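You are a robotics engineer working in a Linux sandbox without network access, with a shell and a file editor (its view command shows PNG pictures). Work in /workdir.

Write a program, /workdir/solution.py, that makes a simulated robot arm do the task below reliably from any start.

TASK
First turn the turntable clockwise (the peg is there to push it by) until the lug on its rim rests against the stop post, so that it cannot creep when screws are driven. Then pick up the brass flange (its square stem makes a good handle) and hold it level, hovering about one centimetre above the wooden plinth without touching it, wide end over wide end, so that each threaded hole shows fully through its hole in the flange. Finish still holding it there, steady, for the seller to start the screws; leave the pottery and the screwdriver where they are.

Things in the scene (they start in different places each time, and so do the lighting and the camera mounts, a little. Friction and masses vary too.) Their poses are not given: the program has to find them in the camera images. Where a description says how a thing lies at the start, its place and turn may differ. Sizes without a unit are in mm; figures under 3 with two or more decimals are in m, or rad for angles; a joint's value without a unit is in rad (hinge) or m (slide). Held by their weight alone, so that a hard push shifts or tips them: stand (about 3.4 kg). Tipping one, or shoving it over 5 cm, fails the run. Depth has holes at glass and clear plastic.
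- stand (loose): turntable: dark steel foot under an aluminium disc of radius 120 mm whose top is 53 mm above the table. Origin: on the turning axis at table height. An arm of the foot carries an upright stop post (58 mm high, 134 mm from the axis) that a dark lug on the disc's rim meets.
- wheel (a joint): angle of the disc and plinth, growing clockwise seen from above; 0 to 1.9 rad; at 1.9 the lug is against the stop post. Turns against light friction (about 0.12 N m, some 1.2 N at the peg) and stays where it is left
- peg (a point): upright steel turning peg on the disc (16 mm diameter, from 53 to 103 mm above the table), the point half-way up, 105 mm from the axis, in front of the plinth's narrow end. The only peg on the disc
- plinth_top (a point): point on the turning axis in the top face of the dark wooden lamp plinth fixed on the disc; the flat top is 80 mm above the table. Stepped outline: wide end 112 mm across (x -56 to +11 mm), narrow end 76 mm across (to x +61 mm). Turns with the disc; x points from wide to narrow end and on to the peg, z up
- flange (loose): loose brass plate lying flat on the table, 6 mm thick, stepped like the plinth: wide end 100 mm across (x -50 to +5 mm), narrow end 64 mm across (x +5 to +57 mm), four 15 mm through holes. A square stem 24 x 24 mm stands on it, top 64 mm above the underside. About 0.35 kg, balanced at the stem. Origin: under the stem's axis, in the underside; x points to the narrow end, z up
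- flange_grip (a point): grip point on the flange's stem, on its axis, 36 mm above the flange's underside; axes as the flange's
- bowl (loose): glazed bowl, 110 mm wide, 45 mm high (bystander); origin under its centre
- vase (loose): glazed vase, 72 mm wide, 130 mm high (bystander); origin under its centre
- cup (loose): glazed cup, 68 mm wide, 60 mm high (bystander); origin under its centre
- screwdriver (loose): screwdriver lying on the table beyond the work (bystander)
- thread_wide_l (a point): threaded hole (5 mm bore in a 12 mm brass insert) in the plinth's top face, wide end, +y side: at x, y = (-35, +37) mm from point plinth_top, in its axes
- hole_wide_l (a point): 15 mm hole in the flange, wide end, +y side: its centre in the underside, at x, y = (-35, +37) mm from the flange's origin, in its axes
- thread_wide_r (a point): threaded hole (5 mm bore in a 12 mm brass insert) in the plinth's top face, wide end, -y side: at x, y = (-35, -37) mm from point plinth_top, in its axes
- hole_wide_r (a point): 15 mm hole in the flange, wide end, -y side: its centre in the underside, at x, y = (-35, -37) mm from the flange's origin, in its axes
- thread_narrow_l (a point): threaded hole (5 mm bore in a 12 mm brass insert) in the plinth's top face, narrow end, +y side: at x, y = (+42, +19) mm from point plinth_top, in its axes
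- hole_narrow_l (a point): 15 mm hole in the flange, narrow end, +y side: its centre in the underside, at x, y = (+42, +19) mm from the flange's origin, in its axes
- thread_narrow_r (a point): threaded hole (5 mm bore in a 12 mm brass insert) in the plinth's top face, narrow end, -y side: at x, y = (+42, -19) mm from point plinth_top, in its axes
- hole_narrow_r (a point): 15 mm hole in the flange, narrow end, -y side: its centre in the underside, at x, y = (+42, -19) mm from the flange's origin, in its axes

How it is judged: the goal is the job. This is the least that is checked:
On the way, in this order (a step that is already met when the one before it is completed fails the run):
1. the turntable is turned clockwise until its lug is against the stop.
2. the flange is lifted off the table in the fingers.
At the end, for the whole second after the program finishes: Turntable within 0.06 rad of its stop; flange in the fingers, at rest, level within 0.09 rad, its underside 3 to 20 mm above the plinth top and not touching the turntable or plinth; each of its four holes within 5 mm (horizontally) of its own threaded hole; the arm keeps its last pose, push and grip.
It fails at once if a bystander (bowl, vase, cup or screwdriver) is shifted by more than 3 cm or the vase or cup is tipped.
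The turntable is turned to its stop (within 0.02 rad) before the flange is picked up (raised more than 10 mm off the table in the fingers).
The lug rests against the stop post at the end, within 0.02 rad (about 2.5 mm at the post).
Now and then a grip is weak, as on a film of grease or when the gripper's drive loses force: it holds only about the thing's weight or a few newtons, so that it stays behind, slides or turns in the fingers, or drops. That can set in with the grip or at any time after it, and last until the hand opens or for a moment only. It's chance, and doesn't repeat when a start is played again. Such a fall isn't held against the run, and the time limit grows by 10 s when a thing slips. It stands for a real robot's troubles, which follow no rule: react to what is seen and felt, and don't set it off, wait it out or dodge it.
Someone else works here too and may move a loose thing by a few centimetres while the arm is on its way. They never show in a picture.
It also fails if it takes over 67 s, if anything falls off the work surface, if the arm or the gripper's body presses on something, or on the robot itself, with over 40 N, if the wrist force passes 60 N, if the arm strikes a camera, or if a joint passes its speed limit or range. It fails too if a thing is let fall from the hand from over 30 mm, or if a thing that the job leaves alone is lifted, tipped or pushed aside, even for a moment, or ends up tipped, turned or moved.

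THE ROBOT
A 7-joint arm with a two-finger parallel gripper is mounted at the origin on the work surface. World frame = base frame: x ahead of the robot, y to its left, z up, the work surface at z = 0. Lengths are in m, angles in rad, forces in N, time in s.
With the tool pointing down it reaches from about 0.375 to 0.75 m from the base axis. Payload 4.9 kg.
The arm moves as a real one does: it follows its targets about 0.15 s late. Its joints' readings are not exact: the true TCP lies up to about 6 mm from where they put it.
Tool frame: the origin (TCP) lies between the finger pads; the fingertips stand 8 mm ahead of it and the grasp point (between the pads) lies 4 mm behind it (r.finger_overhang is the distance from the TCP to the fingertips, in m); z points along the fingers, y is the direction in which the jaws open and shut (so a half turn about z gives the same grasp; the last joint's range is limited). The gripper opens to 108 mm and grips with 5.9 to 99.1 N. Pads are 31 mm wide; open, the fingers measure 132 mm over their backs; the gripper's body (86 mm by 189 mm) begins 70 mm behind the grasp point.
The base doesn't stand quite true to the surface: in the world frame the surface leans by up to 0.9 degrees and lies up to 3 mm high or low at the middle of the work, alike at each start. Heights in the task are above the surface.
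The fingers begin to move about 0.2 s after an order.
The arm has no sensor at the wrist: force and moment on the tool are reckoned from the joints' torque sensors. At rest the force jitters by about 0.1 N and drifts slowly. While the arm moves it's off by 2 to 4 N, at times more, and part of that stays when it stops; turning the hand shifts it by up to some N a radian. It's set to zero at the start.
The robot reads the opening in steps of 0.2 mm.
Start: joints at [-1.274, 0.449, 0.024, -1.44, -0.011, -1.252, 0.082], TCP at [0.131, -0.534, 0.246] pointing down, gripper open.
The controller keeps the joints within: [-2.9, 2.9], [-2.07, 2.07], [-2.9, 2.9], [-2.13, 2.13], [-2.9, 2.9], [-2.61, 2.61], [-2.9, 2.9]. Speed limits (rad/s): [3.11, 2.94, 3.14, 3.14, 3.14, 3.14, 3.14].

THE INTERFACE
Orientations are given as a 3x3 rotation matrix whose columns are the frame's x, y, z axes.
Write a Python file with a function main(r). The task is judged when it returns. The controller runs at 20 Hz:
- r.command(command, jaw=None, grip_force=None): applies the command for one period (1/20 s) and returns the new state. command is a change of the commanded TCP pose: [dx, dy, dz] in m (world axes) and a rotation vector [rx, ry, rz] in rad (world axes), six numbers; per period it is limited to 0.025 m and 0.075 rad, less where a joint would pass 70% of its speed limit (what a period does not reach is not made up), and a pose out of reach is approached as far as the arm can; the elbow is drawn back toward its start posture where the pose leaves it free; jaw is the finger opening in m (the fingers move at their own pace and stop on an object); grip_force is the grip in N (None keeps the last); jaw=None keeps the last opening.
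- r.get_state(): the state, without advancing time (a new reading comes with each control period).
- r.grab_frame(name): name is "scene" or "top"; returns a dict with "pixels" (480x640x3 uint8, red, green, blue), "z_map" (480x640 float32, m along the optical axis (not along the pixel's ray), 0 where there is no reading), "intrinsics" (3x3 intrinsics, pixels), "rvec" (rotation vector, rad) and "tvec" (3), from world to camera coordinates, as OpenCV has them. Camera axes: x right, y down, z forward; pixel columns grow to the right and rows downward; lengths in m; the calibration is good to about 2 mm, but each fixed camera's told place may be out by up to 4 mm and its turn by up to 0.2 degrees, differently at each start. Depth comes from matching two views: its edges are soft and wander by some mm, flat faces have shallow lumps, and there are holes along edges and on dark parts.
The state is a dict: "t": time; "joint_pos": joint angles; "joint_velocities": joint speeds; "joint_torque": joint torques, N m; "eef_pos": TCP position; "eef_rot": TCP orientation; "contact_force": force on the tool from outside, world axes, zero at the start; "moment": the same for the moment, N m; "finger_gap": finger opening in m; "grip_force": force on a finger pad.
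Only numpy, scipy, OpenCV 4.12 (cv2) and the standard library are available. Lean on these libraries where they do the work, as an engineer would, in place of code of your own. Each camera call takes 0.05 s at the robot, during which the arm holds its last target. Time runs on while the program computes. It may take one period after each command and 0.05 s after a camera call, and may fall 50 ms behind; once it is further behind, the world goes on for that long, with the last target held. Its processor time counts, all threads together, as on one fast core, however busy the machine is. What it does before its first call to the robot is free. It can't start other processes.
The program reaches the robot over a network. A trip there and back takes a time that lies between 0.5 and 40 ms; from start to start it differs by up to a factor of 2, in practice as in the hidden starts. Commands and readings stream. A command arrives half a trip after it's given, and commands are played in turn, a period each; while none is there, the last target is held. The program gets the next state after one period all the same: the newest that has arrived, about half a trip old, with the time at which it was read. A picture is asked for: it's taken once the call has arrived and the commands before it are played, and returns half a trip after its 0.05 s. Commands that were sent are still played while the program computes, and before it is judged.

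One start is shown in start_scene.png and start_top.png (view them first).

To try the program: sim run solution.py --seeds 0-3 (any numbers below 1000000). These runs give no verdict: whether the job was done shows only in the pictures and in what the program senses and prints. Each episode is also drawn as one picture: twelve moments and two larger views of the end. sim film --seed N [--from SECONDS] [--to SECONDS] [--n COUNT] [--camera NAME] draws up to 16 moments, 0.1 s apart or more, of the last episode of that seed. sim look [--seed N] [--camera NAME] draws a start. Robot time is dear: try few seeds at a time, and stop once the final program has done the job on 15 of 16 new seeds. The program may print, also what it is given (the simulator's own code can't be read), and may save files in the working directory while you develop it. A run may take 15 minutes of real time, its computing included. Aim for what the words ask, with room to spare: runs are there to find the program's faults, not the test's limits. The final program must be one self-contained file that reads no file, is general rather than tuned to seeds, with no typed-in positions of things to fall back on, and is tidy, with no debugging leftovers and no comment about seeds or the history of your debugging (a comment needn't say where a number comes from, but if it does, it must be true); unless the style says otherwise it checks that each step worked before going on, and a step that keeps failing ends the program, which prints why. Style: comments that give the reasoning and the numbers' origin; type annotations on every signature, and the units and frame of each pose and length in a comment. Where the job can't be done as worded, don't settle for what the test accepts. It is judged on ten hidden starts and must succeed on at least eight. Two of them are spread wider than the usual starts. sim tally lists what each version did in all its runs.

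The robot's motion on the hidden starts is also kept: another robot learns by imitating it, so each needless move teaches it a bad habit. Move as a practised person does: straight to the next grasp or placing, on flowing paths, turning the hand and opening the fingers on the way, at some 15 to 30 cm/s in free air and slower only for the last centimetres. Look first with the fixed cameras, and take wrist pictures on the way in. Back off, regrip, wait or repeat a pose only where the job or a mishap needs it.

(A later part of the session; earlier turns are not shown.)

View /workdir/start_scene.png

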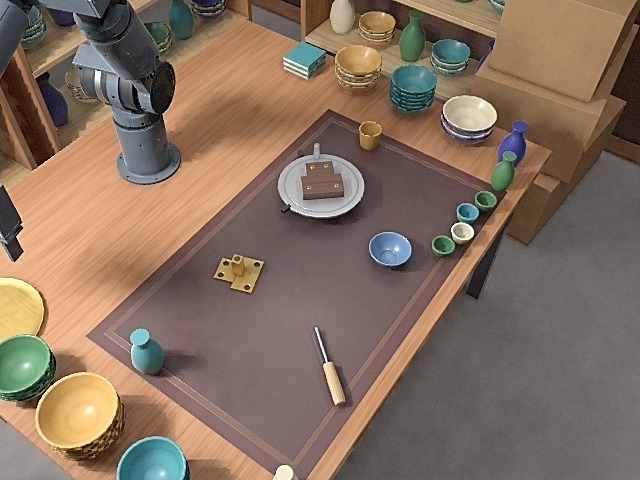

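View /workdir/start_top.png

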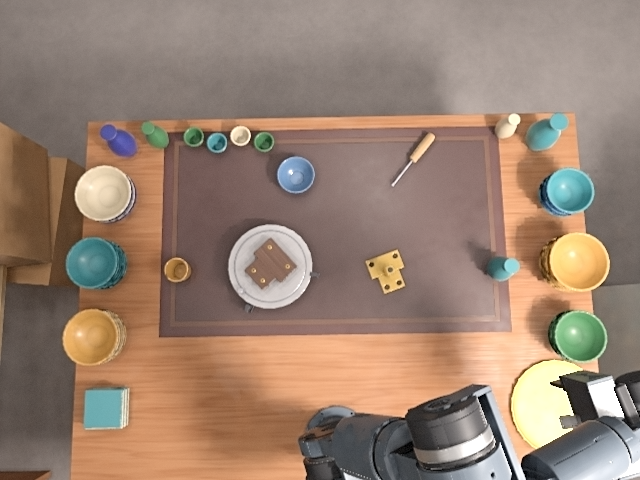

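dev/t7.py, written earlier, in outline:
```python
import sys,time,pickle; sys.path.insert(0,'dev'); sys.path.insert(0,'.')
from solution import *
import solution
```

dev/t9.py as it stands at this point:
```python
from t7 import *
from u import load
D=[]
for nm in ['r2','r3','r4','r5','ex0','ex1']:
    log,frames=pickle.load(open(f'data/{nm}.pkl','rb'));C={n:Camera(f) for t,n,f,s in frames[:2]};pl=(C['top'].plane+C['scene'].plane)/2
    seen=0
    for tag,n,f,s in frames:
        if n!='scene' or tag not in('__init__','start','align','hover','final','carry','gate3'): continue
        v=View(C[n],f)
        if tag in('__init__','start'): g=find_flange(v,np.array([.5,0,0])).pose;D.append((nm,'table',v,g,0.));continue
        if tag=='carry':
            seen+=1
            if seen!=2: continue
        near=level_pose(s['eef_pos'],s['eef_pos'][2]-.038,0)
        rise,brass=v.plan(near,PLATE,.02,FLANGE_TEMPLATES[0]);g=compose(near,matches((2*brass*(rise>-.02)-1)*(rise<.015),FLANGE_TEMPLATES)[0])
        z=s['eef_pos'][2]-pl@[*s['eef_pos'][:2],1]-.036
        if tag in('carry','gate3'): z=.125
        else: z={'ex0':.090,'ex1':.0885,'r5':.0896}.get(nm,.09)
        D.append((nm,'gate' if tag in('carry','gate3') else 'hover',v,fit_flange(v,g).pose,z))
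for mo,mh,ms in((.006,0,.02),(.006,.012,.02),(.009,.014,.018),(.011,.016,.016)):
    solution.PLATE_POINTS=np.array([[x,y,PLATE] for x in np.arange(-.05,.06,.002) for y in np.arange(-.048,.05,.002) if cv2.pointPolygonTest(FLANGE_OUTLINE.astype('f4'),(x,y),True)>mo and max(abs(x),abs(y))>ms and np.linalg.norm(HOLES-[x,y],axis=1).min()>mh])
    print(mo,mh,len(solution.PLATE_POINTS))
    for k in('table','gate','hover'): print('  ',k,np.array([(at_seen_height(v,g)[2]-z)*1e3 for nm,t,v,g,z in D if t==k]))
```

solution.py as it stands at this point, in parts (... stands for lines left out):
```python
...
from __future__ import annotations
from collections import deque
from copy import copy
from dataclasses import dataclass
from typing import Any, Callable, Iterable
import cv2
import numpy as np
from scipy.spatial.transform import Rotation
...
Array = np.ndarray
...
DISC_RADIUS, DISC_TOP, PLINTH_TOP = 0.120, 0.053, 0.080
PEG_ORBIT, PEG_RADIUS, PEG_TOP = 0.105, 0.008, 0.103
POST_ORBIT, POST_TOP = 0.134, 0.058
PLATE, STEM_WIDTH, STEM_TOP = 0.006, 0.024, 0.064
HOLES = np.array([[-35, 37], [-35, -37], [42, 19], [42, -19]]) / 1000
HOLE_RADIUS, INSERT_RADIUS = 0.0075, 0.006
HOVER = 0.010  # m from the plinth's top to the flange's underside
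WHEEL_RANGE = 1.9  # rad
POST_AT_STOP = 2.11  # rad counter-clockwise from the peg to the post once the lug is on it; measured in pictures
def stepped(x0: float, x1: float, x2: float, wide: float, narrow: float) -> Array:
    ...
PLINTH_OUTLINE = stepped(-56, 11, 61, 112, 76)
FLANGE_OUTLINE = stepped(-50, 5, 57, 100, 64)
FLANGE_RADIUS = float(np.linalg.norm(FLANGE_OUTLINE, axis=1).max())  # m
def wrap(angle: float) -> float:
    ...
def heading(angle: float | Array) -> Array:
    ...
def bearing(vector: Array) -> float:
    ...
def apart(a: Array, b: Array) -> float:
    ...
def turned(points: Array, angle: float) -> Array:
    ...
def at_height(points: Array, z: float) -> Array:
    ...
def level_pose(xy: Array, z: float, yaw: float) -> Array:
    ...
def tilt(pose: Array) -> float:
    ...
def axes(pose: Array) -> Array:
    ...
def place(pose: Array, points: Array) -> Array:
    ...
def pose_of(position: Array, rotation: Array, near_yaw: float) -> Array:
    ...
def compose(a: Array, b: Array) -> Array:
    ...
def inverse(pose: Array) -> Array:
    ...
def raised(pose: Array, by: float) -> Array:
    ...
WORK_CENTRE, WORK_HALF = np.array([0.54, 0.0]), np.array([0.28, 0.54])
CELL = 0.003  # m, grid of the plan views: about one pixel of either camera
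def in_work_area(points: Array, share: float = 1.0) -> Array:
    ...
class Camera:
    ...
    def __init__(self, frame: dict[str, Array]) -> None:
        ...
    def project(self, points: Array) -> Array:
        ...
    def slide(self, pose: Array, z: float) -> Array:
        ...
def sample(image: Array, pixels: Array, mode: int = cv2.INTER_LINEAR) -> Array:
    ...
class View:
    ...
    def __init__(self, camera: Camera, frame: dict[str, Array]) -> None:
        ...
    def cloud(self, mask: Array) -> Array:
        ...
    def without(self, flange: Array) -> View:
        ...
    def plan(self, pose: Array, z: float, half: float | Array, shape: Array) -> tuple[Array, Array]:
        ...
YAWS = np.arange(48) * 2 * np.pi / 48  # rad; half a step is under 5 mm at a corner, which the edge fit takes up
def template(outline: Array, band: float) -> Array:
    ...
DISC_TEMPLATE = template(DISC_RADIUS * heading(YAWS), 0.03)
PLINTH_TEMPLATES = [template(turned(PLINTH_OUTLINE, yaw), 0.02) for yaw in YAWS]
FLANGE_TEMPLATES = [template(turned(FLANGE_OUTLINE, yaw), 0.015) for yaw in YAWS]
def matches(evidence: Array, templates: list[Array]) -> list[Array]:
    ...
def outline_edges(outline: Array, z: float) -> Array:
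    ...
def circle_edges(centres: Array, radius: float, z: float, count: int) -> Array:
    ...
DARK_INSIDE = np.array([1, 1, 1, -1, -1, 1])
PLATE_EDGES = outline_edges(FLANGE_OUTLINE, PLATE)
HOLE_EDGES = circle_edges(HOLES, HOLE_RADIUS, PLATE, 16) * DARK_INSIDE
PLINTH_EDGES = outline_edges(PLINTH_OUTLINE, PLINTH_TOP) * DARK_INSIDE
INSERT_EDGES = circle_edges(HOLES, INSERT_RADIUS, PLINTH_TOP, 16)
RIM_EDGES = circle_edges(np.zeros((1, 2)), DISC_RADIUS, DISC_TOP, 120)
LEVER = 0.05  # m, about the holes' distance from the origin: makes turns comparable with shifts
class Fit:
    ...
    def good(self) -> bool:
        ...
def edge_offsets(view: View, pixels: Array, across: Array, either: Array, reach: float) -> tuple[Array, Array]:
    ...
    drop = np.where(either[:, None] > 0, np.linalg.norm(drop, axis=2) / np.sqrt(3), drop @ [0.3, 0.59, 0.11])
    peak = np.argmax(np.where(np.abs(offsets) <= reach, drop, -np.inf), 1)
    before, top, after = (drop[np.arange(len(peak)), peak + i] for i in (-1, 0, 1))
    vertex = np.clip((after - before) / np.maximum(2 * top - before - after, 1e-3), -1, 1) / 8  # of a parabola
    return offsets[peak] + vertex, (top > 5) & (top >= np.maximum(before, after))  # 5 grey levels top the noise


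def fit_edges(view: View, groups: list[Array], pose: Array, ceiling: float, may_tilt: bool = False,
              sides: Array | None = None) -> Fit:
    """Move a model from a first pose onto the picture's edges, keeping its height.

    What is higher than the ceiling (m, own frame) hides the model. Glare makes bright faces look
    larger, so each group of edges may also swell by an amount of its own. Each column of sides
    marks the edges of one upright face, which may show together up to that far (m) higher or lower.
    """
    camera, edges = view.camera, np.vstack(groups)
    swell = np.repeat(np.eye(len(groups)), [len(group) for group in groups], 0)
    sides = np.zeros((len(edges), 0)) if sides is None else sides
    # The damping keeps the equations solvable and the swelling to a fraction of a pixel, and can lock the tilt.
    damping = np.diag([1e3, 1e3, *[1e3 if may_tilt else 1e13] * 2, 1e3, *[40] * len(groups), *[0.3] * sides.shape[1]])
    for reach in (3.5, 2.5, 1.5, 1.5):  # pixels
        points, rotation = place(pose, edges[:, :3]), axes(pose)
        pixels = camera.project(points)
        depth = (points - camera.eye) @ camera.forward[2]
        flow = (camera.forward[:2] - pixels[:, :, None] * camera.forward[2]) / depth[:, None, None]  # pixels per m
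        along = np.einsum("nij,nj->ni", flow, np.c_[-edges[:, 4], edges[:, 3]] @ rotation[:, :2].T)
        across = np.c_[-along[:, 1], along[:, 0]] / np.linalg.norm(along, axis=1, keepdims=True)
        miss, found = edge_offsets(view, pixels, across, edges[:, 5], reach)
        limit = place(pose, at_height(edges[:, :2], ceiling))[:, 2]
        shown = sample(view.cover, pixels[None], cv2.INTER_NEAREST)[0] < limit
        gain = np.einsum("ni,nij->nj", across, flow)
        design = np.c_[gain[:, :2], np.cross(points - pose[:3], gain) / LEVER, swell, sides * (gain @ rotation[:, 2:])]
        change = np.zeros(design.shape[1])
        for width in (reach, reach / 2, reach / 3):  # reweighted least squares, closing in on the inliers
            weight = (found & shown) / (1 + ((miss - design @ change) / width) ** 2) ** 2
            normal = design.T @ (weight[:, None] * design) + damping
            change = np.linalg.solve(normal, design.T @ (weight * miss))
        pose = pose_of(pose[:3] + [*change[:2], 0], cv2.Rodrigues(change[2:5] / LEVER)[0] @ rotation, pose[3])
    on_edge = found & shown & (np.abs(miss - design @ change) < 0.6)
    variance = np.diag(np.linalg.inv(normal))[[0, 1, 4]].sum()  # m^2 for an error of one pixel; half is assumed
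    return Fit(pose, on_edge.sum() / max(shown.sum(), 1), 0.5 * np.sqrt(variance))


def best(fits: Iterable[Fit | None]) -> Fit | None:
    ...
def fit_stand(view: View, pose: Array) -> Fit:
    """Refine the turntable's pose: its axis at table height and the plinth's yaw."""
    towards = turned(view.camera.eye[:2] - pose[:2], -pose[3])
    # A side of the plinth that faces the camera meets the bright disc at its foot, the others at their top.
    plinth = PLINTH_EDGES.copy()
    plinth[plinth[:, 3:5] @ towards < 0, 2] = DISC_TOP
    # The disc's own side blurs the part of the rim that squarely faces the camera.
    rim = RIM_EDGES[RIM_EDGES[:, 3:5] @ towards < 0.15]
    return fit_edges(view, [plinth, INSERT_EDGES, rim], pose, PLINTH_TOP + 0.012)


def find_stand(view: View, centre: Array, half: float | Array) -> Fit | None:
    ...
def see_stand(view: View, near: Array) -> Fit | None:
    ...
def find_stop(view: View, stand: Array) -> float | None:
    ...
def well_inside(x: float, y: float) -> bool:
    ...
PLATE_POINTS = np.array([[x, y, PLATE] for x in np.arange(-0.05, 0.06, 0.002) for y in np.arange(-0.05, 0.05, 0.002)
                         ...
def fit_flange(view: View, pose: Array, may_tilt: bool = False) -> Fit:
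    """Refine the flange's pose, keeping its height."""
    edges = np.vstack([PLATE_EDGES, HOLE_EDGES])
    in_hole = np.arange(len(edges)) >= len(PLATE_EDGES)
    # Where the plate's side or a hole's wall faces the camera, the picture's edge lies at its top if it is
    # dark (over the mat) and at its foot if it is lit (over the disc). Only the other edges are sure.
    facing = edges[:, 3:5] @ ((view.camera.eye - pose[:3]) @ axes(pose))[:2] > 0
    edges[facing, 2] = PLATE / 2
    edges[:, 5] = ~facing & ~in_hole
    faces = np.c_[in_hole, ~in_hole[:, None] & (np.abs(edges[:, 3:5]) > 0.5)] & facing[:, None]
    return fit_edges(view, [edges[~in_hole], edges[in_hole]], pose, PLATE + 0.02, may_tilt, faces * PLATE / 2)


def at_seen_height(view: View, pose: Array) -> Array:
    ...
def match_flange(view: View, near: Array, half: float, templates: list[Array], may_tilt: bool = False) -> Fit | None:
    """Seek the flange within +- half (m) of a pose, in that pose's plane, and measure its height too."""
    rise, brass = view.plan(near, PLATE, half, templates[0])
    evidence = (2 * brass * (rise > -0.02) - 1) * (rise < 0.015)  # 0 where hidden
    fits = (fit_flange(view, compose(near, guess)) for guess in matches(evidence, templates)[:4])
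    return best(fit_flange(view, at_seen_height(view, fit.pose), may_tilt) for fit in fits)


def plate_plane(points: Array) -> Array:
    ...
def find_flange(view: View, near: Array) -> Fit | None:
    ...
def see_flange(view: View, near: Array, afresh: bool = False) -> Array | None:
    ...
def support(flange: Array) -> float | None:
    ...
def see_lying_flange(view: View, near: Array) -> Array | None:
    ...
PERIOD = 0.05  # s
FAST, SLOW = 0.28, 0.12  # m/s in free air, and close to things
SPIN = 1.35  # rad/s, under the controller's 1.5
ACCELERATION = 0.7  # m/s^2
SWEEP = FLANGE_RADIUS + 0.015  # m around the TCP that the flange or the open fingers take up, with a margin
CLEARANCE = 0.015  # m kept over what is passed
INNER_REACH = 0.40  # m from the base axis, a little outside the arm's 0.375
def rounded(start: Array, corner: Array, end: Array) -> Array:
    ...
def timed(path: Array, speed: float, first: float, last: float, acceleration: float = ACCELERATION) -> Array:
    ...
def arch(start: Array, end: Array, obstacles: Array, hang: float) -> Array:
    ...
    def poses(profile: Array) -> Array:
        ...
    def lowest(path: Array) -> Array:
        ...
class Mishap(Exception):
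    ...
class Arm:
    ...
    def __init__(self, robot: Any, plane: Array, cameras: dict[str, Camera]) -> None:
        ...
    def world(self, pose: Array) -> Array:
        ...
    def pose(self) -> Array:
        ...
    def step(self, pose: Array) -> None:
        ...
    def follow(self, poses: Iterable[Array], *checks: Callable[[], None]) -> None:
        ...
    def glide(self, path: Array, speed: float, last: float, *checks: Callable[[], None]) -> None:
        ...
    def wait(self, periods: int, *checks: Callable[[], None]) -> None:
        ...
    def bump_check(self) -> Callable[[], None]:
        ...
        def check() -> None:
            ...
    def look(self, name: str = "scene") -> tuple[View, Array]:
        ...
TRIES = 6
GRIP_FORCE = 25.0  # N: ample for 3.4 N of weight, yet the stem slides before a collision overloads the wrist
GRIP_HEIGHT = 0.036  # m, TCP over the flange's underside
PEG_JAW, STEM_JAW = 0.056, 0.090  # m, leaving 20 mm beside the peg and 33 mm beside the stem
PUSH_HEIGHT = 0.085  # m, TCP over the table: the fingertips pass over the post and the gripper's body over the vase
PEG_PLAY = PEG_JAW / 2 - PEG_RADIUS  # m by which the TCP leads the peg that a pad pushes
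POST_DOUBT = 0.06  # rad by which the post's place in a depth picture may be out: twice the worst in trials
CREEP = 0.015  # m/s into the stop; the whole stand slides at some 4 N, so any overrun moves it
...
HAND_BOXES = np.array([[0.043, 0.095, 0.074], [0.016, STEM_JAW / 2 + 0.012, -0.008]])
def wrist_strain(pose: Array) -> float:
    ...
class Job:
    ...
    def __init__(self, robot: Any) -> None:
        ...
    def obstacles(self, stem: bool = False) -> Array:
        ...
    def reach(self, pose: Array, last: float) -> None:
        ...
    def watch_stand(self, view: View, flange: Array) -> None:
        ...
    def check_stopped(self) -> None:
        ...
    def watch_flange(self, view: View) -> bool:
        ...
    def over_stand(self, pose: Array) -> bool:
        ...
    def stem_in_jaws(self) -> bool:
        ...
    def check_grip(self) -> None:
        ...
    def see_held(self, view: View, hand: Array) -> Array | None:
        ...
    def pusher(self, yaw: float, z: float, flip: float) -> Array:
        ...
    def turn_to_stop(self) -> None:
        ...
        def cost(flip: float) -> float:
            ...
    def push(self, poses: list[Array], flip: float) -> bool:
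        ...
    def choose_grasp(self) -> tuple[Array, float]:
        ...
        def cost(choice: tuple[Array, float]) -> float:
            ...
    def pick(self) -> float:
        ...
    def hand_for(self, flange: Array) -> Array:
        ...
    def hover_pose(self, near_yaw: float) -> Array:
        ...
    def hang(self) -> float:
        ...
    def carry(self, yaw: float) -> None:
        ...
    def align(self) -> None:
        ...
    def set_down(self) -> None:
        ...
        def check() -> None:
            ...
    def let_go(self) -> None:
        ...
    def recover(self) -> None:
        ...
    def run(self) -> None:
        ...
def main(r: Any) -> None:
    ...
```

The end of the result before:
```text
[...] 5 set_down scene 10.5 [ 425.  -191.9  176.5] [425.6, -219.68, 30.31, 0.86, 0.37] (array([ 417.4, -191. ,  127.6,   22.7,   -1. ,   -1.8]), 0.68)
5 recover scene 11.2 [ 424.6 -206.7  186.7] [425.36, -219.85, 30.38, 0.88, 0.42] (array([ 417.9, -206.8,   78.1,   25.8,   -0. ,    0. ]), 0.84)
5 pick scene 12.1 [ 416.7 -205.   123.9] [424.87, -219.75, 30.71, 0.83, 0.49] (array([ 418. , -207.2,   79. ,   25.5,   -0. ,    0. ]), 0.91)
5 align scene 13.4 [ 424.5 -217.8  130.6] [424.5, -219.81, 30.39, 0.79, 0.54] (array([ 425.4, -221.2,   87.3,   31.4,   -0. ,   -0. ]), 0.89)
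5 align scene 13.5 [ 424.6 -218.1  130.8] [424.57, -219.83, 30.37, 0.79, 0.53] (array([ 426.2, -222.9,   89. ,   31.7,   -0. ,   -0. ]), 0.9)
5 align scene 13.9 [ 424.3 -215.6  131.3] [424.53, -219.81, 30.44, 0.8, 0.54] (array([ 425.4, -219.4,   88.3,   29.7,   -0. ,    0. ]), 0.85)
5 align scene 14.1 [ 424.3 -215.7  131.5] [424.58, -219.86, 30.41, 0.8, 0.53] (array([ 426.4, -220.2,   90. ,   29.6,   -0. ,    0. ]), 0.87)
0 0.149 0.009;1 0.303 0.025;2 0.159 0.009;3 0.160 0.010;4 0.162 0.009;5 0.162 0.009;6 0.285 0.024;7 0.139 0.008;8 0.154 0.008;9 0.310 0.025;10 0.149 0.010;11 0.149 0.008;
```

```bash
cd /workdir; cat > dev/t12.py <<'E'
from t7 import *
log,fr=pickle.load(open('data/r3.pkl','rb'));C={n:Camera(f) for t,n,f,s in fr[:2]};ims=[]
for tag,n,f,s in fr:
    if round(s['t'],1) in(15.4,15.6,17.7):
        v=View(C[n],f);near=level_pose([.576,-.159],.08,0);rise,brass=v.plan(near,PLATE,.03,FLANGE_TEMPLATES[0]);ev=(2*brass*(rise>-.02)-1)*(rise<.015)
        ims+=[cv2.resize(np.clip(x,0,255).astype('u1'),None,fx=4,fy=4,interpolation=0) for x in(ev*127+127,brass*255,rise*3000+128)]
        for g in matches(ev,FLANGE_TEMPLATES)[:5]:
            p=compose(near,g);a=fit_flange(v,p);print(round(s['t'],1),p[:4]*U[:4],a.pose[:4]*U[:4],a.agree)
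cv2.imwrite('pics/z.png',np.vstack([np.hstack(ims[i:i+3]) for i in range(0,len(ims),3)]))
E
python3 dev/t12.py
```

View /workdir/pics/z.png

```text
15.4 [ 576.  -162.    80.    37.5] [ 577.3 -160.2   80.    39.4] 0.7352941176470589
15.4 [ 573.  -168.    80.   277.5] [ 572.3 -168.    80.   280.2] 0.2073170731707317
15.4 [ 570.  -159.    80.   157.5] [ 569.7 -154.3   80.   145. ] 0.38271604938271603
15.4 [ 594.  -171.    80.   217.5] [ 594.1 -169.9   80.   218.8] 0.5588235294117647
15.4 [ 579.  -162.    80.   187.5] [ 578.9 -162.8   80.   185.4] 0.2606060606060606
15.6 [ 576.  -162.    80.    37.5] [ 577.4 -160.4   80.    39.4] 0.7455621301775148
15.6 [ 570. -168.   80.  285.] [ 569.6 -167.8   80.   287.8] 0.25903614457831325
15.6 [ 570. -159.   80.  150.] [ 567.9 -156.9   80.   141.5] 0.3090909090909091
15.6 [ 591. -168.   80.  225.] [ 593.2 -170.1   80.   218.9] 0.543859649122807
15.6 [ 576. -162.   80.  195.] [ 575.9 -165.3   80.   195.4] 0.3058823529411765
17.7 [ 579.  -162.    80.    37.5] [ 577.2 -160.2   80.    39.6] 0.7787610619469026
17.7 [ 594.  -168.    80.   217.5] [ 593.9 -169.7   80.   219. ] 0.576
17.7 [ 576.  -168.    80.   292.5] [ 573.5 -164.5   80.   293.7] 0.38823529411764707
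17.7 [ 591.  -162.    80.   112.5] [ 589.9 -162.8   80.   117.3] 0.3644859813084112
17.7 [ 573.  -168.    80.   157.5] [ 572.3 -166.6   80.   154.7] 0.3142857142857143
```

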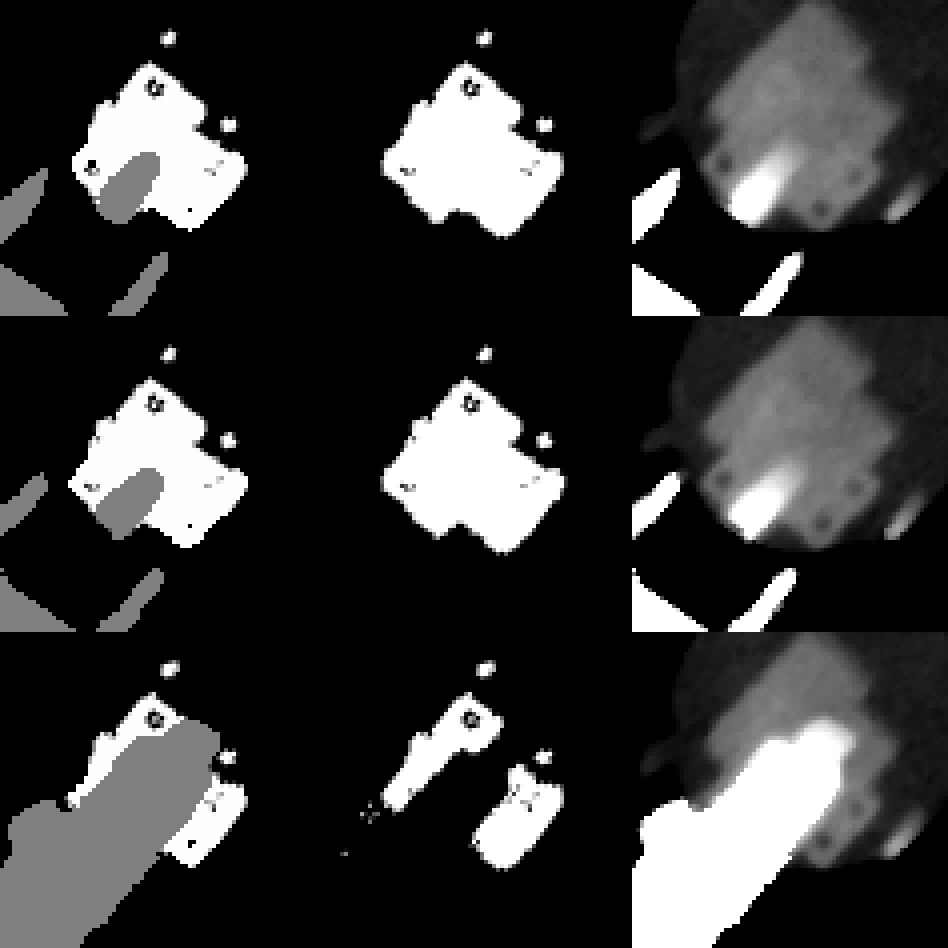

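```bash
cd /workdir; cat > dev/t12.py <<'E'
from t7 import *
log,fr=pickle.load(open('data/r3.pkl','rb'));C={n:Camera(f) for t,n,f,s in fr[:2]};ims=[]
_f=solution.fit_flange
def ff(v,p,m=False):
    a=_f(v,p,m);print('   ',p*U,'->',a.pose*U,'%.2f %.2f'%(a.agree,a.spread*1e3));return a
solution.fit_flange=ff
for tag,n,f,s in fr:
    if round(s['t'],1) in(15.4,17.7):
        v=View(C[n],f);print(s['t']);find_flange(v,np.r_[s['eef_pos'][:2],max(s['eef_pos'][2]-.1,0)])
        print('track');see_flange(v,level_pose([.5772,-.160],.08,.69))
E
python3 dev/t12.py
```

```text
15.3917
    [ 575.7 -158.8   77.6   37.5    0.     0. ] -> [ 574.5 -157.1   77.6   39.7    0.     0. ] 0.72 0.72
    [ 574.6 -157.1   77.7   39.7    0.     0. ] -> [ 570.3 -151.7   77.7   38.6    0.     0. ] 0.39 0.63
    [ 569.7 -164.8   77.6  285.     0.     0. ] -> [ 572.  -164.9   77.6  286.     0.    -0. ] 0.24 0.72
    [ 572.  -164.9   77.6  286.     0.    -0. ] -> [ 575.1 -163.9   77.6  288.7    0.     0. ] 0.34 0.67
    [ 569.7 -155.8   77.6  157.5    0.     0. ] -> [ 568.8 -152.7   77.6  145.     0.     0. ] 0.39 0.67
    [ 568.7 -152.7   77.5  145.     0.     0. ] -> [ 567.9 -153.9   77.5  143.3    0.     0. ] 0.34 0.73
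    [ 590.7 -167.8   77.6  217.5    0.     0. ] -> [ 592.8 -168.5   77.6  218.9    0.     0. ] 0.55 0.66
    [ 592.6 -168.3   77.2  218.9    0.     0. ] -> [ 592.7 -168.5   77.2  218.8    0.     0. ] 0.56 0.63
track
    [ 577.2 -160.    80.    39.5    0.     0. ] -> [ 575.3 -158.    80.    39.7    0.     0. ] 0.72 0.68
    [ 574.2 -156.7   77.7   39.7    0.     0. ] -> [ 570.  -151.3   77.7   38.6    0.     0. ] 0.34 0.63
    [ 575.7 -158.8   77.6   37.5    0.     0. ] -> [ 574.5 -157.1   77.6   39.7    0.     0. ] 0.72 0.72
    [ 574.6 -157.1   77.7   39.7    0.     0. ] -> [ 570.3 -151.7   77.7   38.6    0.     0. ] 0.39 0.63
    [ 569.7 -164.8   77.6  285.     0.     0. ] -> [ 572.  -164.9   77.6  286.     0.    -0. ] 0.24 0.72
    [ 572.  -164.9   77.6  286.     0.    -0. ] -> [ 575.1 -163.9   77.6  288.7    0.     0. ] 0.34 0.67
    [ 569.7 -155.8   77.6  157.5    0.     0. ] -> [ 568.8 -152.7   77.6  145.     0.     0. ] 0.39 0.67
    [ 568.7 -152.7   77.5  145.     0.     0. ] -> [ 567.9 -153.9   77.5  143.3    0.     0. ] 0.34 0.73
    [ 590.7 -167.8   77.6  217.5    0.     0. ] -> [ 592.8 -168.5   77.6  218.9    0.     0. ] 0.55 0.66
    [ 592.6 -168.3   77.2  218.9    0.     0. ] -> [ 592.7 -168.5   77.2  218.8    0.     0. ] 0.56 0.63
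17.7083
    [ 529.  -443.7   38.1  322.5    0.     0. ] -> [ 531.5 -446.3   38.1  321.5    0.     0. ] 0.16 0.91
    [ 526.9 -443.6   29.1  321.5    0.     0. ] -> [ 526.9 -443.5   29.1  322.4    0.     0. ] 0.12 0.93
    [ 514.  -431.7   38.1  127.5    0.     0. ] -> [ 518.8 -432.6   38.1  122.6    0.    -0. ] 0.10 1.51
    [ 515.6 -430.6   31.9  122.6    0.    -0. ] -> [ 518.2 -436.6   31.9  125.1   -0.    -0. ] 0.13 1.04
    [ 514.  -452.7   38.1  217.5    0.     0. ] -> [ 513.2 -457.1   38.1  215.    -0.     0. ] 0.16 0.73
    [ 497.3 -448.2    7.9  215.    -0.     0. ] -> [ 495.7 -448.7    7.9  217.7   -0.     0. ] 0.13 1.00
    [ 514.  -452.7   38.1  232.5    0.     0. ] -> [ 517.4 -456.9   38.1  223.    -0.    -0. ] 0.24 0.75
    [ 505.  -449.8   14.3  223.    -0.    -0. ] -> [ 508.4 -451.9   14.3  220.2   -0.    -0. ] 0.11 1.20
    [ 581.8 -161.8   74.8   45.     0.     0. ] -> [ 581.1 -167.2   74.8   39.1    0.    -0. ] 0.40 0.76
    [ 582.4 -168.7   77.5   39.1    0.    -0. ] -> [ 583.  -168.1   77.5   39.     0.    -0. ] 0.38 0.74
    [ 587.8 -161.8   74.8  217.5    0.     0. ] -> [ 591.2 -166.6   74.8  219.3    0.     0. ] 0.59 0.74
    [ 591.6 -167.1   75.6  219.3    0.     0. ] -> [ 591.9 -167.6   75.6  218.9    0.     0. ] 0.56 0.78
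    [ 587.8 -158.8   74.8  112.5    0.     0. ] -> [ 587.4 -160.2   74.8  117.1    0.     0. ] 0.33 0.84
    [ 587.9 -160.7   75.7  117.1    0.     0. ] -> [ 587.8 -160.9   75.7  116.8    0.     0. ] 0.32 0.82
    [ 599.8 -149.8   74.8  127.5    0.     0. ] -> [ 606.4 -152.3   74.8  133.1    0.    -0. ] 0.41 0.96
    [ 604.8 -150.3   71.3  133.1    0.    -0. ] -> [ 603.7 -150.7   71.3  134.6    0.    -0. ] 0.38 1.02
    [ 588.1 -160.9   82.9  217.5  -11.6    5. ] -> [ 581.  -156.7   82.9  218.9  -11.8    4.7] 0.43 1.17
    [ 580.7 -156.4   82.4  218.9  -11.8    4.7] -> [ 577.5 -152.3   82.4  218.4  -13.1    7.2] 0.41 1.14
    [ 582.2 -160.9   83.4   45.   -11.6    5. ] -> [ 579.8 -166.4   83.4   41.1  -11.3    5.8] 0.51 0.94
    [ 581.3 -168.1   86.5   41.1  -11.3    5.8] -> [ 581.6 -167.9   86.5   39.4   -7.6   11.7] 0.57 0.90
    [ 585.2 -160.9   83.2  307.5  -11.6    5. ] -> [ 581.1 -157.8   83.2  307.4  -11.6    5. ] 0.41 1.05
    [ 580.2 -156.8   81.3  307.4  -11.6    5. ] -> [ 568.9 -142.7   81.3  303.5  -22.1   23.1] 0.67 11.28
    [ 588.  -149.2   80.5  330.   -11.6    5. ] -> [ 586.9 -151.2   80.5  324.9  -11.1    6. ] 0.43 1.51
    [ 584.8 -148.8   76.1  324.9  -11.1    6. ] -> [ 587.8 -150.5   76.1  322.2  -10.2    0.1] 0.44 1.73
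track
    [ 579.1 -162.3   80.    39.5    0.     0. ] -> [ 577.1 -160.2   80.    39.5    0.    -0. ] 0.78 0.62
    [ 575.8 -158.7   77.3   39.5    0.    -0. ] -> [ 575.8 -158.7   77.3   39.6    0.    -0. ] 0.77 0.64
```

```bash
cd /workdir; python3 - <<'E'
s=open('solution.py').read()
def rep(a,b):
    global s
    assert s.count(a)==1,a
    s=s.replace(a,b)
rep("for reach in (3.5, 2.5, 1.5, 1.5):  # pixels","for reach in reaches:")
rep("ceiling: float, may_tilt: bool = False,\n              sides: Array | None = None) -> Fit:","ceiling: float, reaches: tuple[float, ...],\n              may_tilt: bool = False, sides: Array | None = None) -> Fit:")
rep("""    What is higher than the ceiling (m, own frame) hides the model. Glare makes bright faces look
    larger, so each group of edges may also swell by an amount of its own. Each column of sides
    marks the edges of one upright face, which may show together up to that far (m) higher or lower.
""","""    Each round seeks the edges within one of the reaches (pixels). What is higher than the ceiling
    (m, own frame) hides the model. Glare makes bright faces look larger, so each group of edges may
    also swell by an amount of its own. Each column of sides marks the edges of one upright face,
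    which may show together about that far (m) higher or lower.
""")
rep("pose, PLINTH_TOP + 0.012)","pose, PLINTH_TOP + 0.012, (3.5, 2.5, 1.5, 1.5))")
rep("PLATE + 0.02, may_tilt, faces * PLATE / 2)","PLATE + 0.02, (1.5, 1.5, 1.5),\n                     may_tilt, faces * PLATE / 2)")
rep('''    fits = (fit_flange(view, compose(near, guess)) for guess in matches(evidence, templates)[:4])
    return best(fit_flange(view, at_seen_height(view, fit.pose), may_tilt) for fit in fits)
''','''    # The plate's sides draw the template toward the camera, and a hole is only 4 pixels deep, too few
    # for a long reach of the edge fit; so that is started from several places along the line of sight.
    away = np.r_[heading(bearing(near[:3] - view.camera.eye)), 0, 0, 0, 0]
    fits = [fit_flange(view, compose(near, guess) + shift * away)
            for guess in matches(evidence, templates)[:3] for shift in (0.0, 0.0035, 0.007)]
    return best([fit_flange(view, at_seen_height(view, max(fits, key=lambda fit: fit.agree).pose), may_tilt)])
''')
open('solution.py','w').write(s)
E
cat > dev/t13.py <<'E'
from t7 import *
import types
src=open('solution.py').read()
def mk(s):
    m=types.ModuleType('m');sys.modules['m']=m;exec(s,m.__dict__);return m
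V={'base':src,'either':src.replace("edges[:, 5] = ~facing & ~in_hole","edges[:, 5] = ~facing"),'r2':src.replace("(1.5, 1.5, 1.5)","(2.0, 1.5, 1.5)"),'e+r2':src.replace("(1.5, 1.5, 1.5)","(2.0, 1.5, 1.5)").replace("edges[:, 5] = ~facing & ~in_hole","edges[:, 5] = ~facing")}
M={k:mk(s) for k,s in V.items()};rng=np.random.default_rng(0);res={k:[] for k in M}
for nm in ['r2','r3','r4','r5','r6','ex0','ex1']:
    log,fr=pickle.load(open(f'data/{nm}.pkl','rb'));C={n:Camera(f) for t,n,f,s in fr[:2]}
    for tag,n,f,s in fr[2:]:
        if n!='scene': continue
        v=View(C[n],f);near=np.r_[s['eef_pos'][:2],max(s['eef_pos'][2]-.06,0)]
        F={k:m.find_flange(v,near) for k,m in M.items()};ok=[x for x in F.values() if x]
        if not ok: print(nm,tag,'none');continue
        ref=max(ok,key=lambda x:x.agree-tilt(x.pose)).pose
        P=[ref+np.r_[rng.uniform(-.012,.012,2),rng.uniform(-.002,.002),rng.uniform(-.04,.04),0,0] for _ in range(3)]
        for k,m in M.items():
            for j,p in enumerate([F[k] and F[k].pose]+[(lambda q:q and q.pose)(m.match_flange(v,p,.021,FLANGE_TEMPLATES[:1])) for p in P]):
                e=99 if p is None else (apart(v.camera.slide(p,ref[2]),ref)+.05*abs(wrap(p[3]-ref[3])))*1e3
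                res[k].append((e,j))
                if e>3: print('   ',k,nm,tag,'%.1f'%s['t'],j,round(e,1))
for k,r in res.items():
    r=np.array(r);print(k,len(r),'>1.5:',(r[:,0]>1.5).sum(),'>3:',(r[:,0]>3).sum(),'none',(r[:,0]==99).sum(),np.median(r[:,0]))
E
python3 dev/t13.py
```

```text
    base r4 set_down 12.7 2 99
r4 carry none
ex1 stop none
ex1 mid none
base 444 >1.5: 1 >3: 1 none 1 0.04043735305768088
either 444 >1.5: 2 >3: 0 none 0 0.03893228775793747
r2 444 >1.5: 0 >3: 0 none 0 0.04517777737638094
e+r2 444 >1.5: 4 >3: 0 none 0 0.04435796427839482
```

```bash
cd /workdir; sed -i 's/(1.5, 1.5, 1.5)/(2.0, 1.5, 1.5)/' solution.py; cat > dev/t12.py <<'E'
from t7 import *
log,fr=pickle.load(open('data/r4.pkl','rb'));C={n:Camera(f) for t,n,f,s in fr[:2]};ims=[]
_f=solution.fit_flange
def ff(v,p,m=False):
    a=_f(v,p,m);print('   ',p*U,'->',a.pose*U,'%.2f %.2f'%(a.agree,a.spread*1e3));return a
solution.fit_flange=ff
for tag,n,f,s in fr:
    if round(s['t'],1) in(19.0,):
        v=View(C[n],f);print(s['t']);
        print('track');see_flange(v,level_pose([.561,.2],.13,.36))
        u,w=v.camera.project(np.r_[.56,.2,.13]).astype(int)
        cv2.imwrite('pics/z.png',cv2.resize(np.hstack([f['pixels'][w-40:w+40,u-40:u+40,::-1],cv2.cvtColor((v.brass[w-40:w+40,u-40:u+40]*255).astype('u1'),8)]),None,fx=7,fy=7,interpolation=0))
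E
python3 dev/t12.py | head -20
```

View /workdir/pics/z.png

```text
19.0
track
    [560.3 193.3 130.   20.6   0.    0. ] -> [561.8 195.6 130.   22.9   0.    0. ] 0.49 0.88
    [558.5 196.3 130.   20.6   0.    0. ] -> [561.7 195.4 130.   23.1   0.    0. ] 0.48 0.85
    [556.6 199.3 130.   20.6   0.    0. ] -> [558.6 198.4 130.   27.2   0.    0. ] 0.44 1.08
    [562.7 194.1 131.8  22.9   0.    0. ] -> [562.7 193.9 131.8  23.2   0.    0. ] 0.49 0.85
    [562.6 191.6 131.9  22.5   0.    0. ] -> [562.8 193.8 131.9  23.1   0.    0. ] 0.47 0.86
    [560.8 194.5 131.9  22.5   0.    0. ] -> [562.7 193.7 131.9  23.3   0.    0. ] 0.47 0.84
    [558.9 197.5 131.9  22.5   0.    0. ] -> [560.1 195.5 131.9  27.8   0.   -0. ] 0.49 0.88
    [553.6 194.6 131.9 135.    0.    0. ] -> [558.  198.1 131.9 127.6   0.   -0. ] 0.38 0.91
    [551.8 197.5 131.9 135.    0.    0. ] -> [557.8 198.2 131.9 127.5   0.   -0. ] 0.37 0.94
    [549.9 200.5 131.9 135.    0.    0. ] -> [551.3 200.3 131.9 139.1   0.    0. ] 0.25 1.18
    [562.6 185.6 131.9 262.5   0.    0. ] -> [564.6 186.4 131.9 259.7   0.   -0. ] 0.28 1.05
    [560.8 188.5 131.9 262.5   0.    0. ] -> [562.  186.7 131.9 264.2   0.    0. ] 0.18 1.41
    [558.9 191.5 131.9 262.5   0.    0. ] -> [561.5 190.6 131.9 258.1   0.   -0. ] 0.20 1.33
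    [560.  195.6 131.8  27.8   0.   -0. ] -> [559.9 195.4 131.8  27.7   0.   -0. ] 0.47 0.88
    [544.8 471.8  39.4 127.5   0.    0. ] -> [550.4 463.9  39.4 125.3  -0.   -0. ] 0.27 1.10
    [543.2 475.   39.4 127.5   0.    0. ] -> [549.4 469.   39.4 131.6  -0.   -0. ] 0.20 1.37
    [541.6 478.1  39.4 127.5   0.    0. ] -> [537.7 482.8  39.4 128.1   0.    0. ] 0.20 1.24
    [541.8 465.8  39.4 322.5   0.    0. ] -> [543.6 462.6  39.4 325.1  -0.    0. ] 0.28 0.99
```

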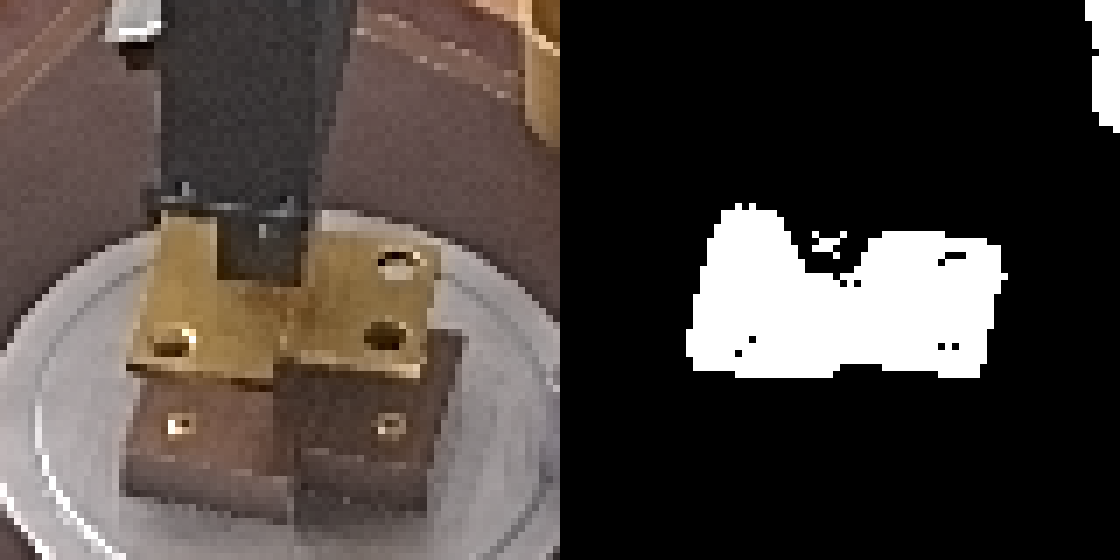

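```bash
cd /workdir; cat > dev/t14.py <<'E'
from t7 import *
import types
src=open('solution.py').read()
def mk(s):
    m=types.ModuleType('m');sys.modules['m']=m;exec(s,m.__dict__);return m
A="edges[:, 5] = ~facing & ~in_hole"
V={'base':src,'outl':src.replace(A,"edges[:, 5] = ~in_hole"),'outl+near':src.replace(A,"edges[:, 5] = ~in_hole | ~facing")}
M={k:mk(s) for k,s in V.items()}
for nm,tag,v,f,s in held(['r2','r3','r4','r5','r6','ex0','ex1']):
    near=np.r_[s['eef_pos'][:2],s['eef_pos'][2]-.04];o=''
    for k,m in M.items():
        b=m.find_flange(v,near);z={'ex0':.09,'ex1':.0885}.get(nm,near[2])
        o+=' | None' if b is None else ' | %s %.1f a%.2f s%.2f t%s'%(v.camera.slide(b.pose,z)[:2]*1e3,b.pose[3]*57.3,b.agree,b.spread*1e3,m.fit_flange(v,b.pose,True).pose[4:]*57.3)
    print(nm,tag,o)
E
python3 dev/t14.py
```

```text
r2 carry  | [521.2 122.7] 18.9 a0.82 s0.60 t[1.6 0.2] | [521.2 122.7] 18.9 a0.82 s0.61 t[1.6 0.4] | [521.2 122.7] 18.9 a0.82 s0.60 t[1.6 0.3]
r2 carry  | [506.2 147. ] 20.5 a0.78 s0.67 t[0.7 0.3] | [506.2 147.1] 20.4 a0.76 s0.67 t[0.7 0.3] | [506.3 147. ] 20.5 a0.74 s0.74 t[0.8 0.2]
r2 align  | [499.6 157. ] 20.4 a0.89 s0.62 t[ 1.1 -1.1] | [499.6 157. ] 20.5 a0.89 s0.63 t[ 1.2 -1.1] | [499.6 156.9] 20.5 a0.90 s0.63 t[ 1.1 -1.1]
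r2 align  | [499.6 156.9] 20.6 a0.90 s0.63 t[ 1.2 -1.1] | [499.6 156.9] 20.6 a0.89 s0.63 t[ 1.4 -1. ] | [499.6 156.9] 20.6 a0.89 s0.63 t[ 1.3 -1. ]
r3 carry  | [ 592.6 -178.7] 39.6 a0.68 s0.63 t[0.9 1. ] | [ 592. -179.] 40.0 a0.65 s0.61 t[0.2 1.7] | [ 591.9 -179. ] 40.1 a0.71 s0.56 t[0.5 2.1]
r3 align  | [ 577.2 -198.7] 43.2 a0.79 s0.58 t[ 0.7 -0. ] | [ 576.8 -199.3] 43.8 a0.88 s0.47 t[0.4 0.4] | [ 576.7 -199.2] 43.8 a0.88 s0.55 t[0.4 0.5]
r3 align  | [ 576.8 -199. ] 44.0 a0.75 s0.50 t[1.3 0.1] | [ 576.3 -199.3] 44.0 a0.87 s0.47 t[0.7 0.5] | [ 576.4 -199.3] 44.0 a0.88 s0.48 t[0.7 0.4]
r3 align  | [ 580.9 -194.3] 42.8 a0.87 s0.53 t[2.1 0.9] | [ 580.8 -194.3] 42.9 a0.88 s0.53 t[2.2 0.7] | [ 580.9 -194.3] 42.8 a0.88 s0.53 t[2.2 0.7]
r3 align  | [ 581.2 -194.1] 42.8 a0.86 s0.55 t[2.4 0.2] | [ 581.2 -194.1] 42.8 a0.87 s0.55 t[ 2.5 -0. ] | [ 581.2 -194.1] 42.8 a0.86 s0.55 t[2.5 0.1]
r4 carry  | None | [559.5 198.5] 23.3 a0.57 s0.75 t[1.3 0.1] | [559.6 198.4] 23.1 a0.59 s0.74 t[1.2 0.4]
r4 align  | [561.1 202.9] 21.1 a0.91 s0.64 t[0.2 1.3] | [561.1 203. ] 21.1 a0.91 s0.63 t[0.2 1.4] | [561.1 202.9] 21.1 a0.91 s0.64 t[0.3 1.3]
r4 align  | [561.6 202.6] 20.9 a0.92 s0.64 t[0.2 0.9] | [561.6 202.6] 20.9 a0.91 s0.64 t[0.3 0.9] | [561.6 202.5] 20.9 a0.92 s0.64 t[0.3 1. ]
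r4 align  | [562.4 205.9] 20.6 a0.77 s0.66 t[0.3 1.4] | [562.5 205.9] 20.6 a0.76 s0.66 t[-0.   1.8] | [562.5 205.8] 20.7 a0.77 s0.66 t[0.4 1.5]
r4 align  | [562.4 206.3] 20.6 a0.77 s0.66 t[-0.3  1.9] | [562.3 206.4] 20.5 a0.77 s0.66 t[-0.4  1.9] | [562.3 206.4] 20.6 a0.76 s0.66 t[-0.4  1.9]
r5 align  | [ 427.4 -222.9] 31.5 a0.88 s0.57 t[ 0.  -0.2] | [ 427.4 -222.8] 31.4 a0.89 s0.57 t[-0.1  0. ] | [ 427.4 -222.9] 31.4 a0.89 s0.57 t[-0.2 -0.1]
r5 align  | [ 427.3 -223.8] 31.7 a0.91 s0.57 t[-0.3 -0. ] | [ 427.3 -223.8] 31.7 a0.89 s0.57 t[-0.3 -0.2] | [ 427.3 -223.8] 31.7 a0.90 s0.57 t[-0.5 -0.1]
r5 align  | [ 427.3 -221. ] 29.7 a0.87 s0.58 t[-0.3  1.1] | [ 427.3 -221. ] 29.8 a0.86 s0.58 t[-0.4  1.2] | [ 427.3 -221. ] 29.7 a0.86 s0.58 t[-0.3  1.2]
r5 align  | [ 427.3 -221. ] 29.6 a0.87 s0.57 t[-0.7  1. ] | [ 427.3 -221. ] 29.6 a0.87 s0.57 t[-0.7  1.1] | [ 427.3 -221. ] 29.6 a0.87 s0.57 t[-0.7  1.1]
r6 carry  | [519.1 154.7] 36.1 a0.65 s0.86 t[ 2.  -1.1] | [519.5 155.6] 36.6 a0.70 s0.82 t[4.3 2.5] | [519.7 155.2] 36.4 a0.70 s0.94 t[4.9 3.6]
r6 align  | [529.  161.5] 33.3 a0.82 s0.56 t[-0.  -0.7] | [529.  161.5] 33.3 a0.79 s0.57 t[-0.1 -0.6] | [529.  161.5] 33.3 a0.80 s0.57 t[-0.  -0.7]
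r6 align  | [529.2 161.7] 33.4 a0.83 s0.56 t[0.3 0.3] | [529.1 161.7] 33.3 a0.81 s0.57 t[0.3 0.3] | [529.2 161.7] 33.3 a0.81 s0.57 t[0.3 0.3]
r6 align  | [526.4 165.4] 33.9 a0.80 s0.56 t[0.2 0.5] | [526.4 165.4] 33.8 a0.76 s0.56 t[0.3 0.5] | [543.4 154.5] 213.8 a0.59 s0.71 t[0.8 3.2]
r6 align  | [526.2 165.9] 33.8 a0.78 s0.56 t[0.3 1.1] | [526.2 165.8] 33.7 a0.74 s0.57 t[0.4 0.9] | [526.2 165.9] 33.7 a0.74 s0.57 t[0.4 0.9]
ex0 gate3  | [538.2 110.3] 8.6 a0.71 s0.70 t[-1.3 -0.9] | [538.3 110.3] 8.5 a0.71 s0.71 t[-3.  -1.7] | [538.3 110.3] 8.6 a0.69 s0.72 t[-3.  -1.4]
ex0 hover  | [547.1  96.7] 8.3 a0.88 s0.64 t[-0.3 -1.6] | [547.4  96.3] 7.6 a0.89 s0.92 t[-0.3 -1.8] | [547.4  96.3] 7.7 a0.89 s0.91 t[-0.2 -1.8]
ex0 hover  | [550.7 101.5] 8.0 a0.88 s0.64 t[-0.9 -2. ] | [550.7 101.4] 8.0 a0.88 s0.64 t[-0.8 -1.9] | [550.7 101.5] 8.0 a0.90 s0.64 t[-1.  -1.9]
ex0 hover  | [550.1 100.4] 7.7 a0.89 s0.62 t[-1.2 -1.5] | [550.1 100.4] 7.7 a0.87 s0.62 t[-1.  -1.6] | [550.1 100.4] 7.6 a0.88 s0.62 t[-0.9 -1.5]
ex0 final  | [550.6 100.5] 7.7 a0.91 s0.62 t[-0.4 -1.1] | [550.6 100.5] 7.8 a0.89 s0.62 t[-0.4 -1.2] | [550.6 100.5] 7.7 a0.90 s0.62 t[-0.5 -1.2]
ex0 final  | [550.6 100.5] 7.9 a0.89 s0.63 t[-0.7 -1.2] | [550.5 100.5] 7.9 a0.89 s0.63 t[-0.8 -1.3] | [550.5 100.5] 7.9 a0.90 s0.63 t[-0.7 -1.3]
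ex0 final  | [550.6 100.5] 7.8 a0.91 s0.63 t[-0.4 -1.4] | [550.6 100.5] 7.8 a0.91 s0.63 t[-0.5 -1.5] | [550.6 100.5] 7.8 a0.90 s0.63 t[-0.4 -1.4]
ex0 final  | [550.7 100.5] 7.7 a0.91 s0.63 t[-0.9 -1.6] | [550.6 100.5] 7.7 a0.91 s0.62 t[-1.1 -1.7] | [550.6 100.5] 7.7 a0.91 s0.63 t[-0.9 -1.6]
ex1 gate3  | [530.7 -56.7] 53.3 a0.79 s0.69 t[1.6 0.7] | [530.7 -56.9] 53.5 a0.81 s0.66 t[1.2 0.8] | [530.9 -56.8] 53.4 a0.83 s0.62 t[1.3 1. ]
ex1 hover  | [540.1 -68.8] 53.3 a0.78 s0.59 t[ 0.3 -3.1] | [540.1 -69. ] 53.4 a0.80 s0.58 t[ 0.3 -2.5] | [540. -69.] 53.4 a0.80 s0.58 t[ 0.6 -0.8]
ex1 hover  | [544.8 -68.2] 53.6 a0.90 s0.54 t[0.5 0.1] | [544.8 -68.3] 53.6 a0.90 s0.54 t[0.4 0.1] | [544.8 -68.3] 53.6 a0.90 s0.54 t[0.4 0.1]
ex1 hover  | [543.9 -69. ] 53.3 a0.92 s0.55 t[0.4 0.2] | [543.9 -69. ] 53.4 a0.93 s0.54 t[0.4 0.2] | [543.9 -69. ] 53.4 a0.93 s0.54 t[0.4 0.2]
ex1 final  | [544.4 -68.9] 53.5 a0.93 s0.53 t[0.6 0.4] | [544.3 -68.9] 53.5 a0.94 s0.53 t[0.5 0.4] | [544.4 -68.9] 53.5 a0.94 s0.53 t[0.5 0.3]
ex1 final  | [544.3 -68.9] 53.5 a0.93 s0.54 t[0.5 0.3] | [544.2 -68.8] 53.5 a0.93 s0.53 t[0.4 0.4] | [544.3 -68.9] 53.5 a0.93 s0.54 t[0.4 0.4]
ex1 final  | [544.3 -68.9] 53.5 a0.92 s0.54 t[0.6 0.3] | [544.3 -68.8] 53.5 a0.93 s0.54 t[0.4 0.5] | [544.3 -68.8] 53.6 a0.93 s0.54 t[0.5 0.4]
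ex1 final  | [544.3 -68.9] 53.5 a0.92 s0.54 t[0.4 0.3] | [544.3 -68.9] 53.5 a0.93 s0.53 t[0.5 0.3] | [544.3 -68.9] 53.5 a0.93 s0.53 t[0.4 0.4]
```

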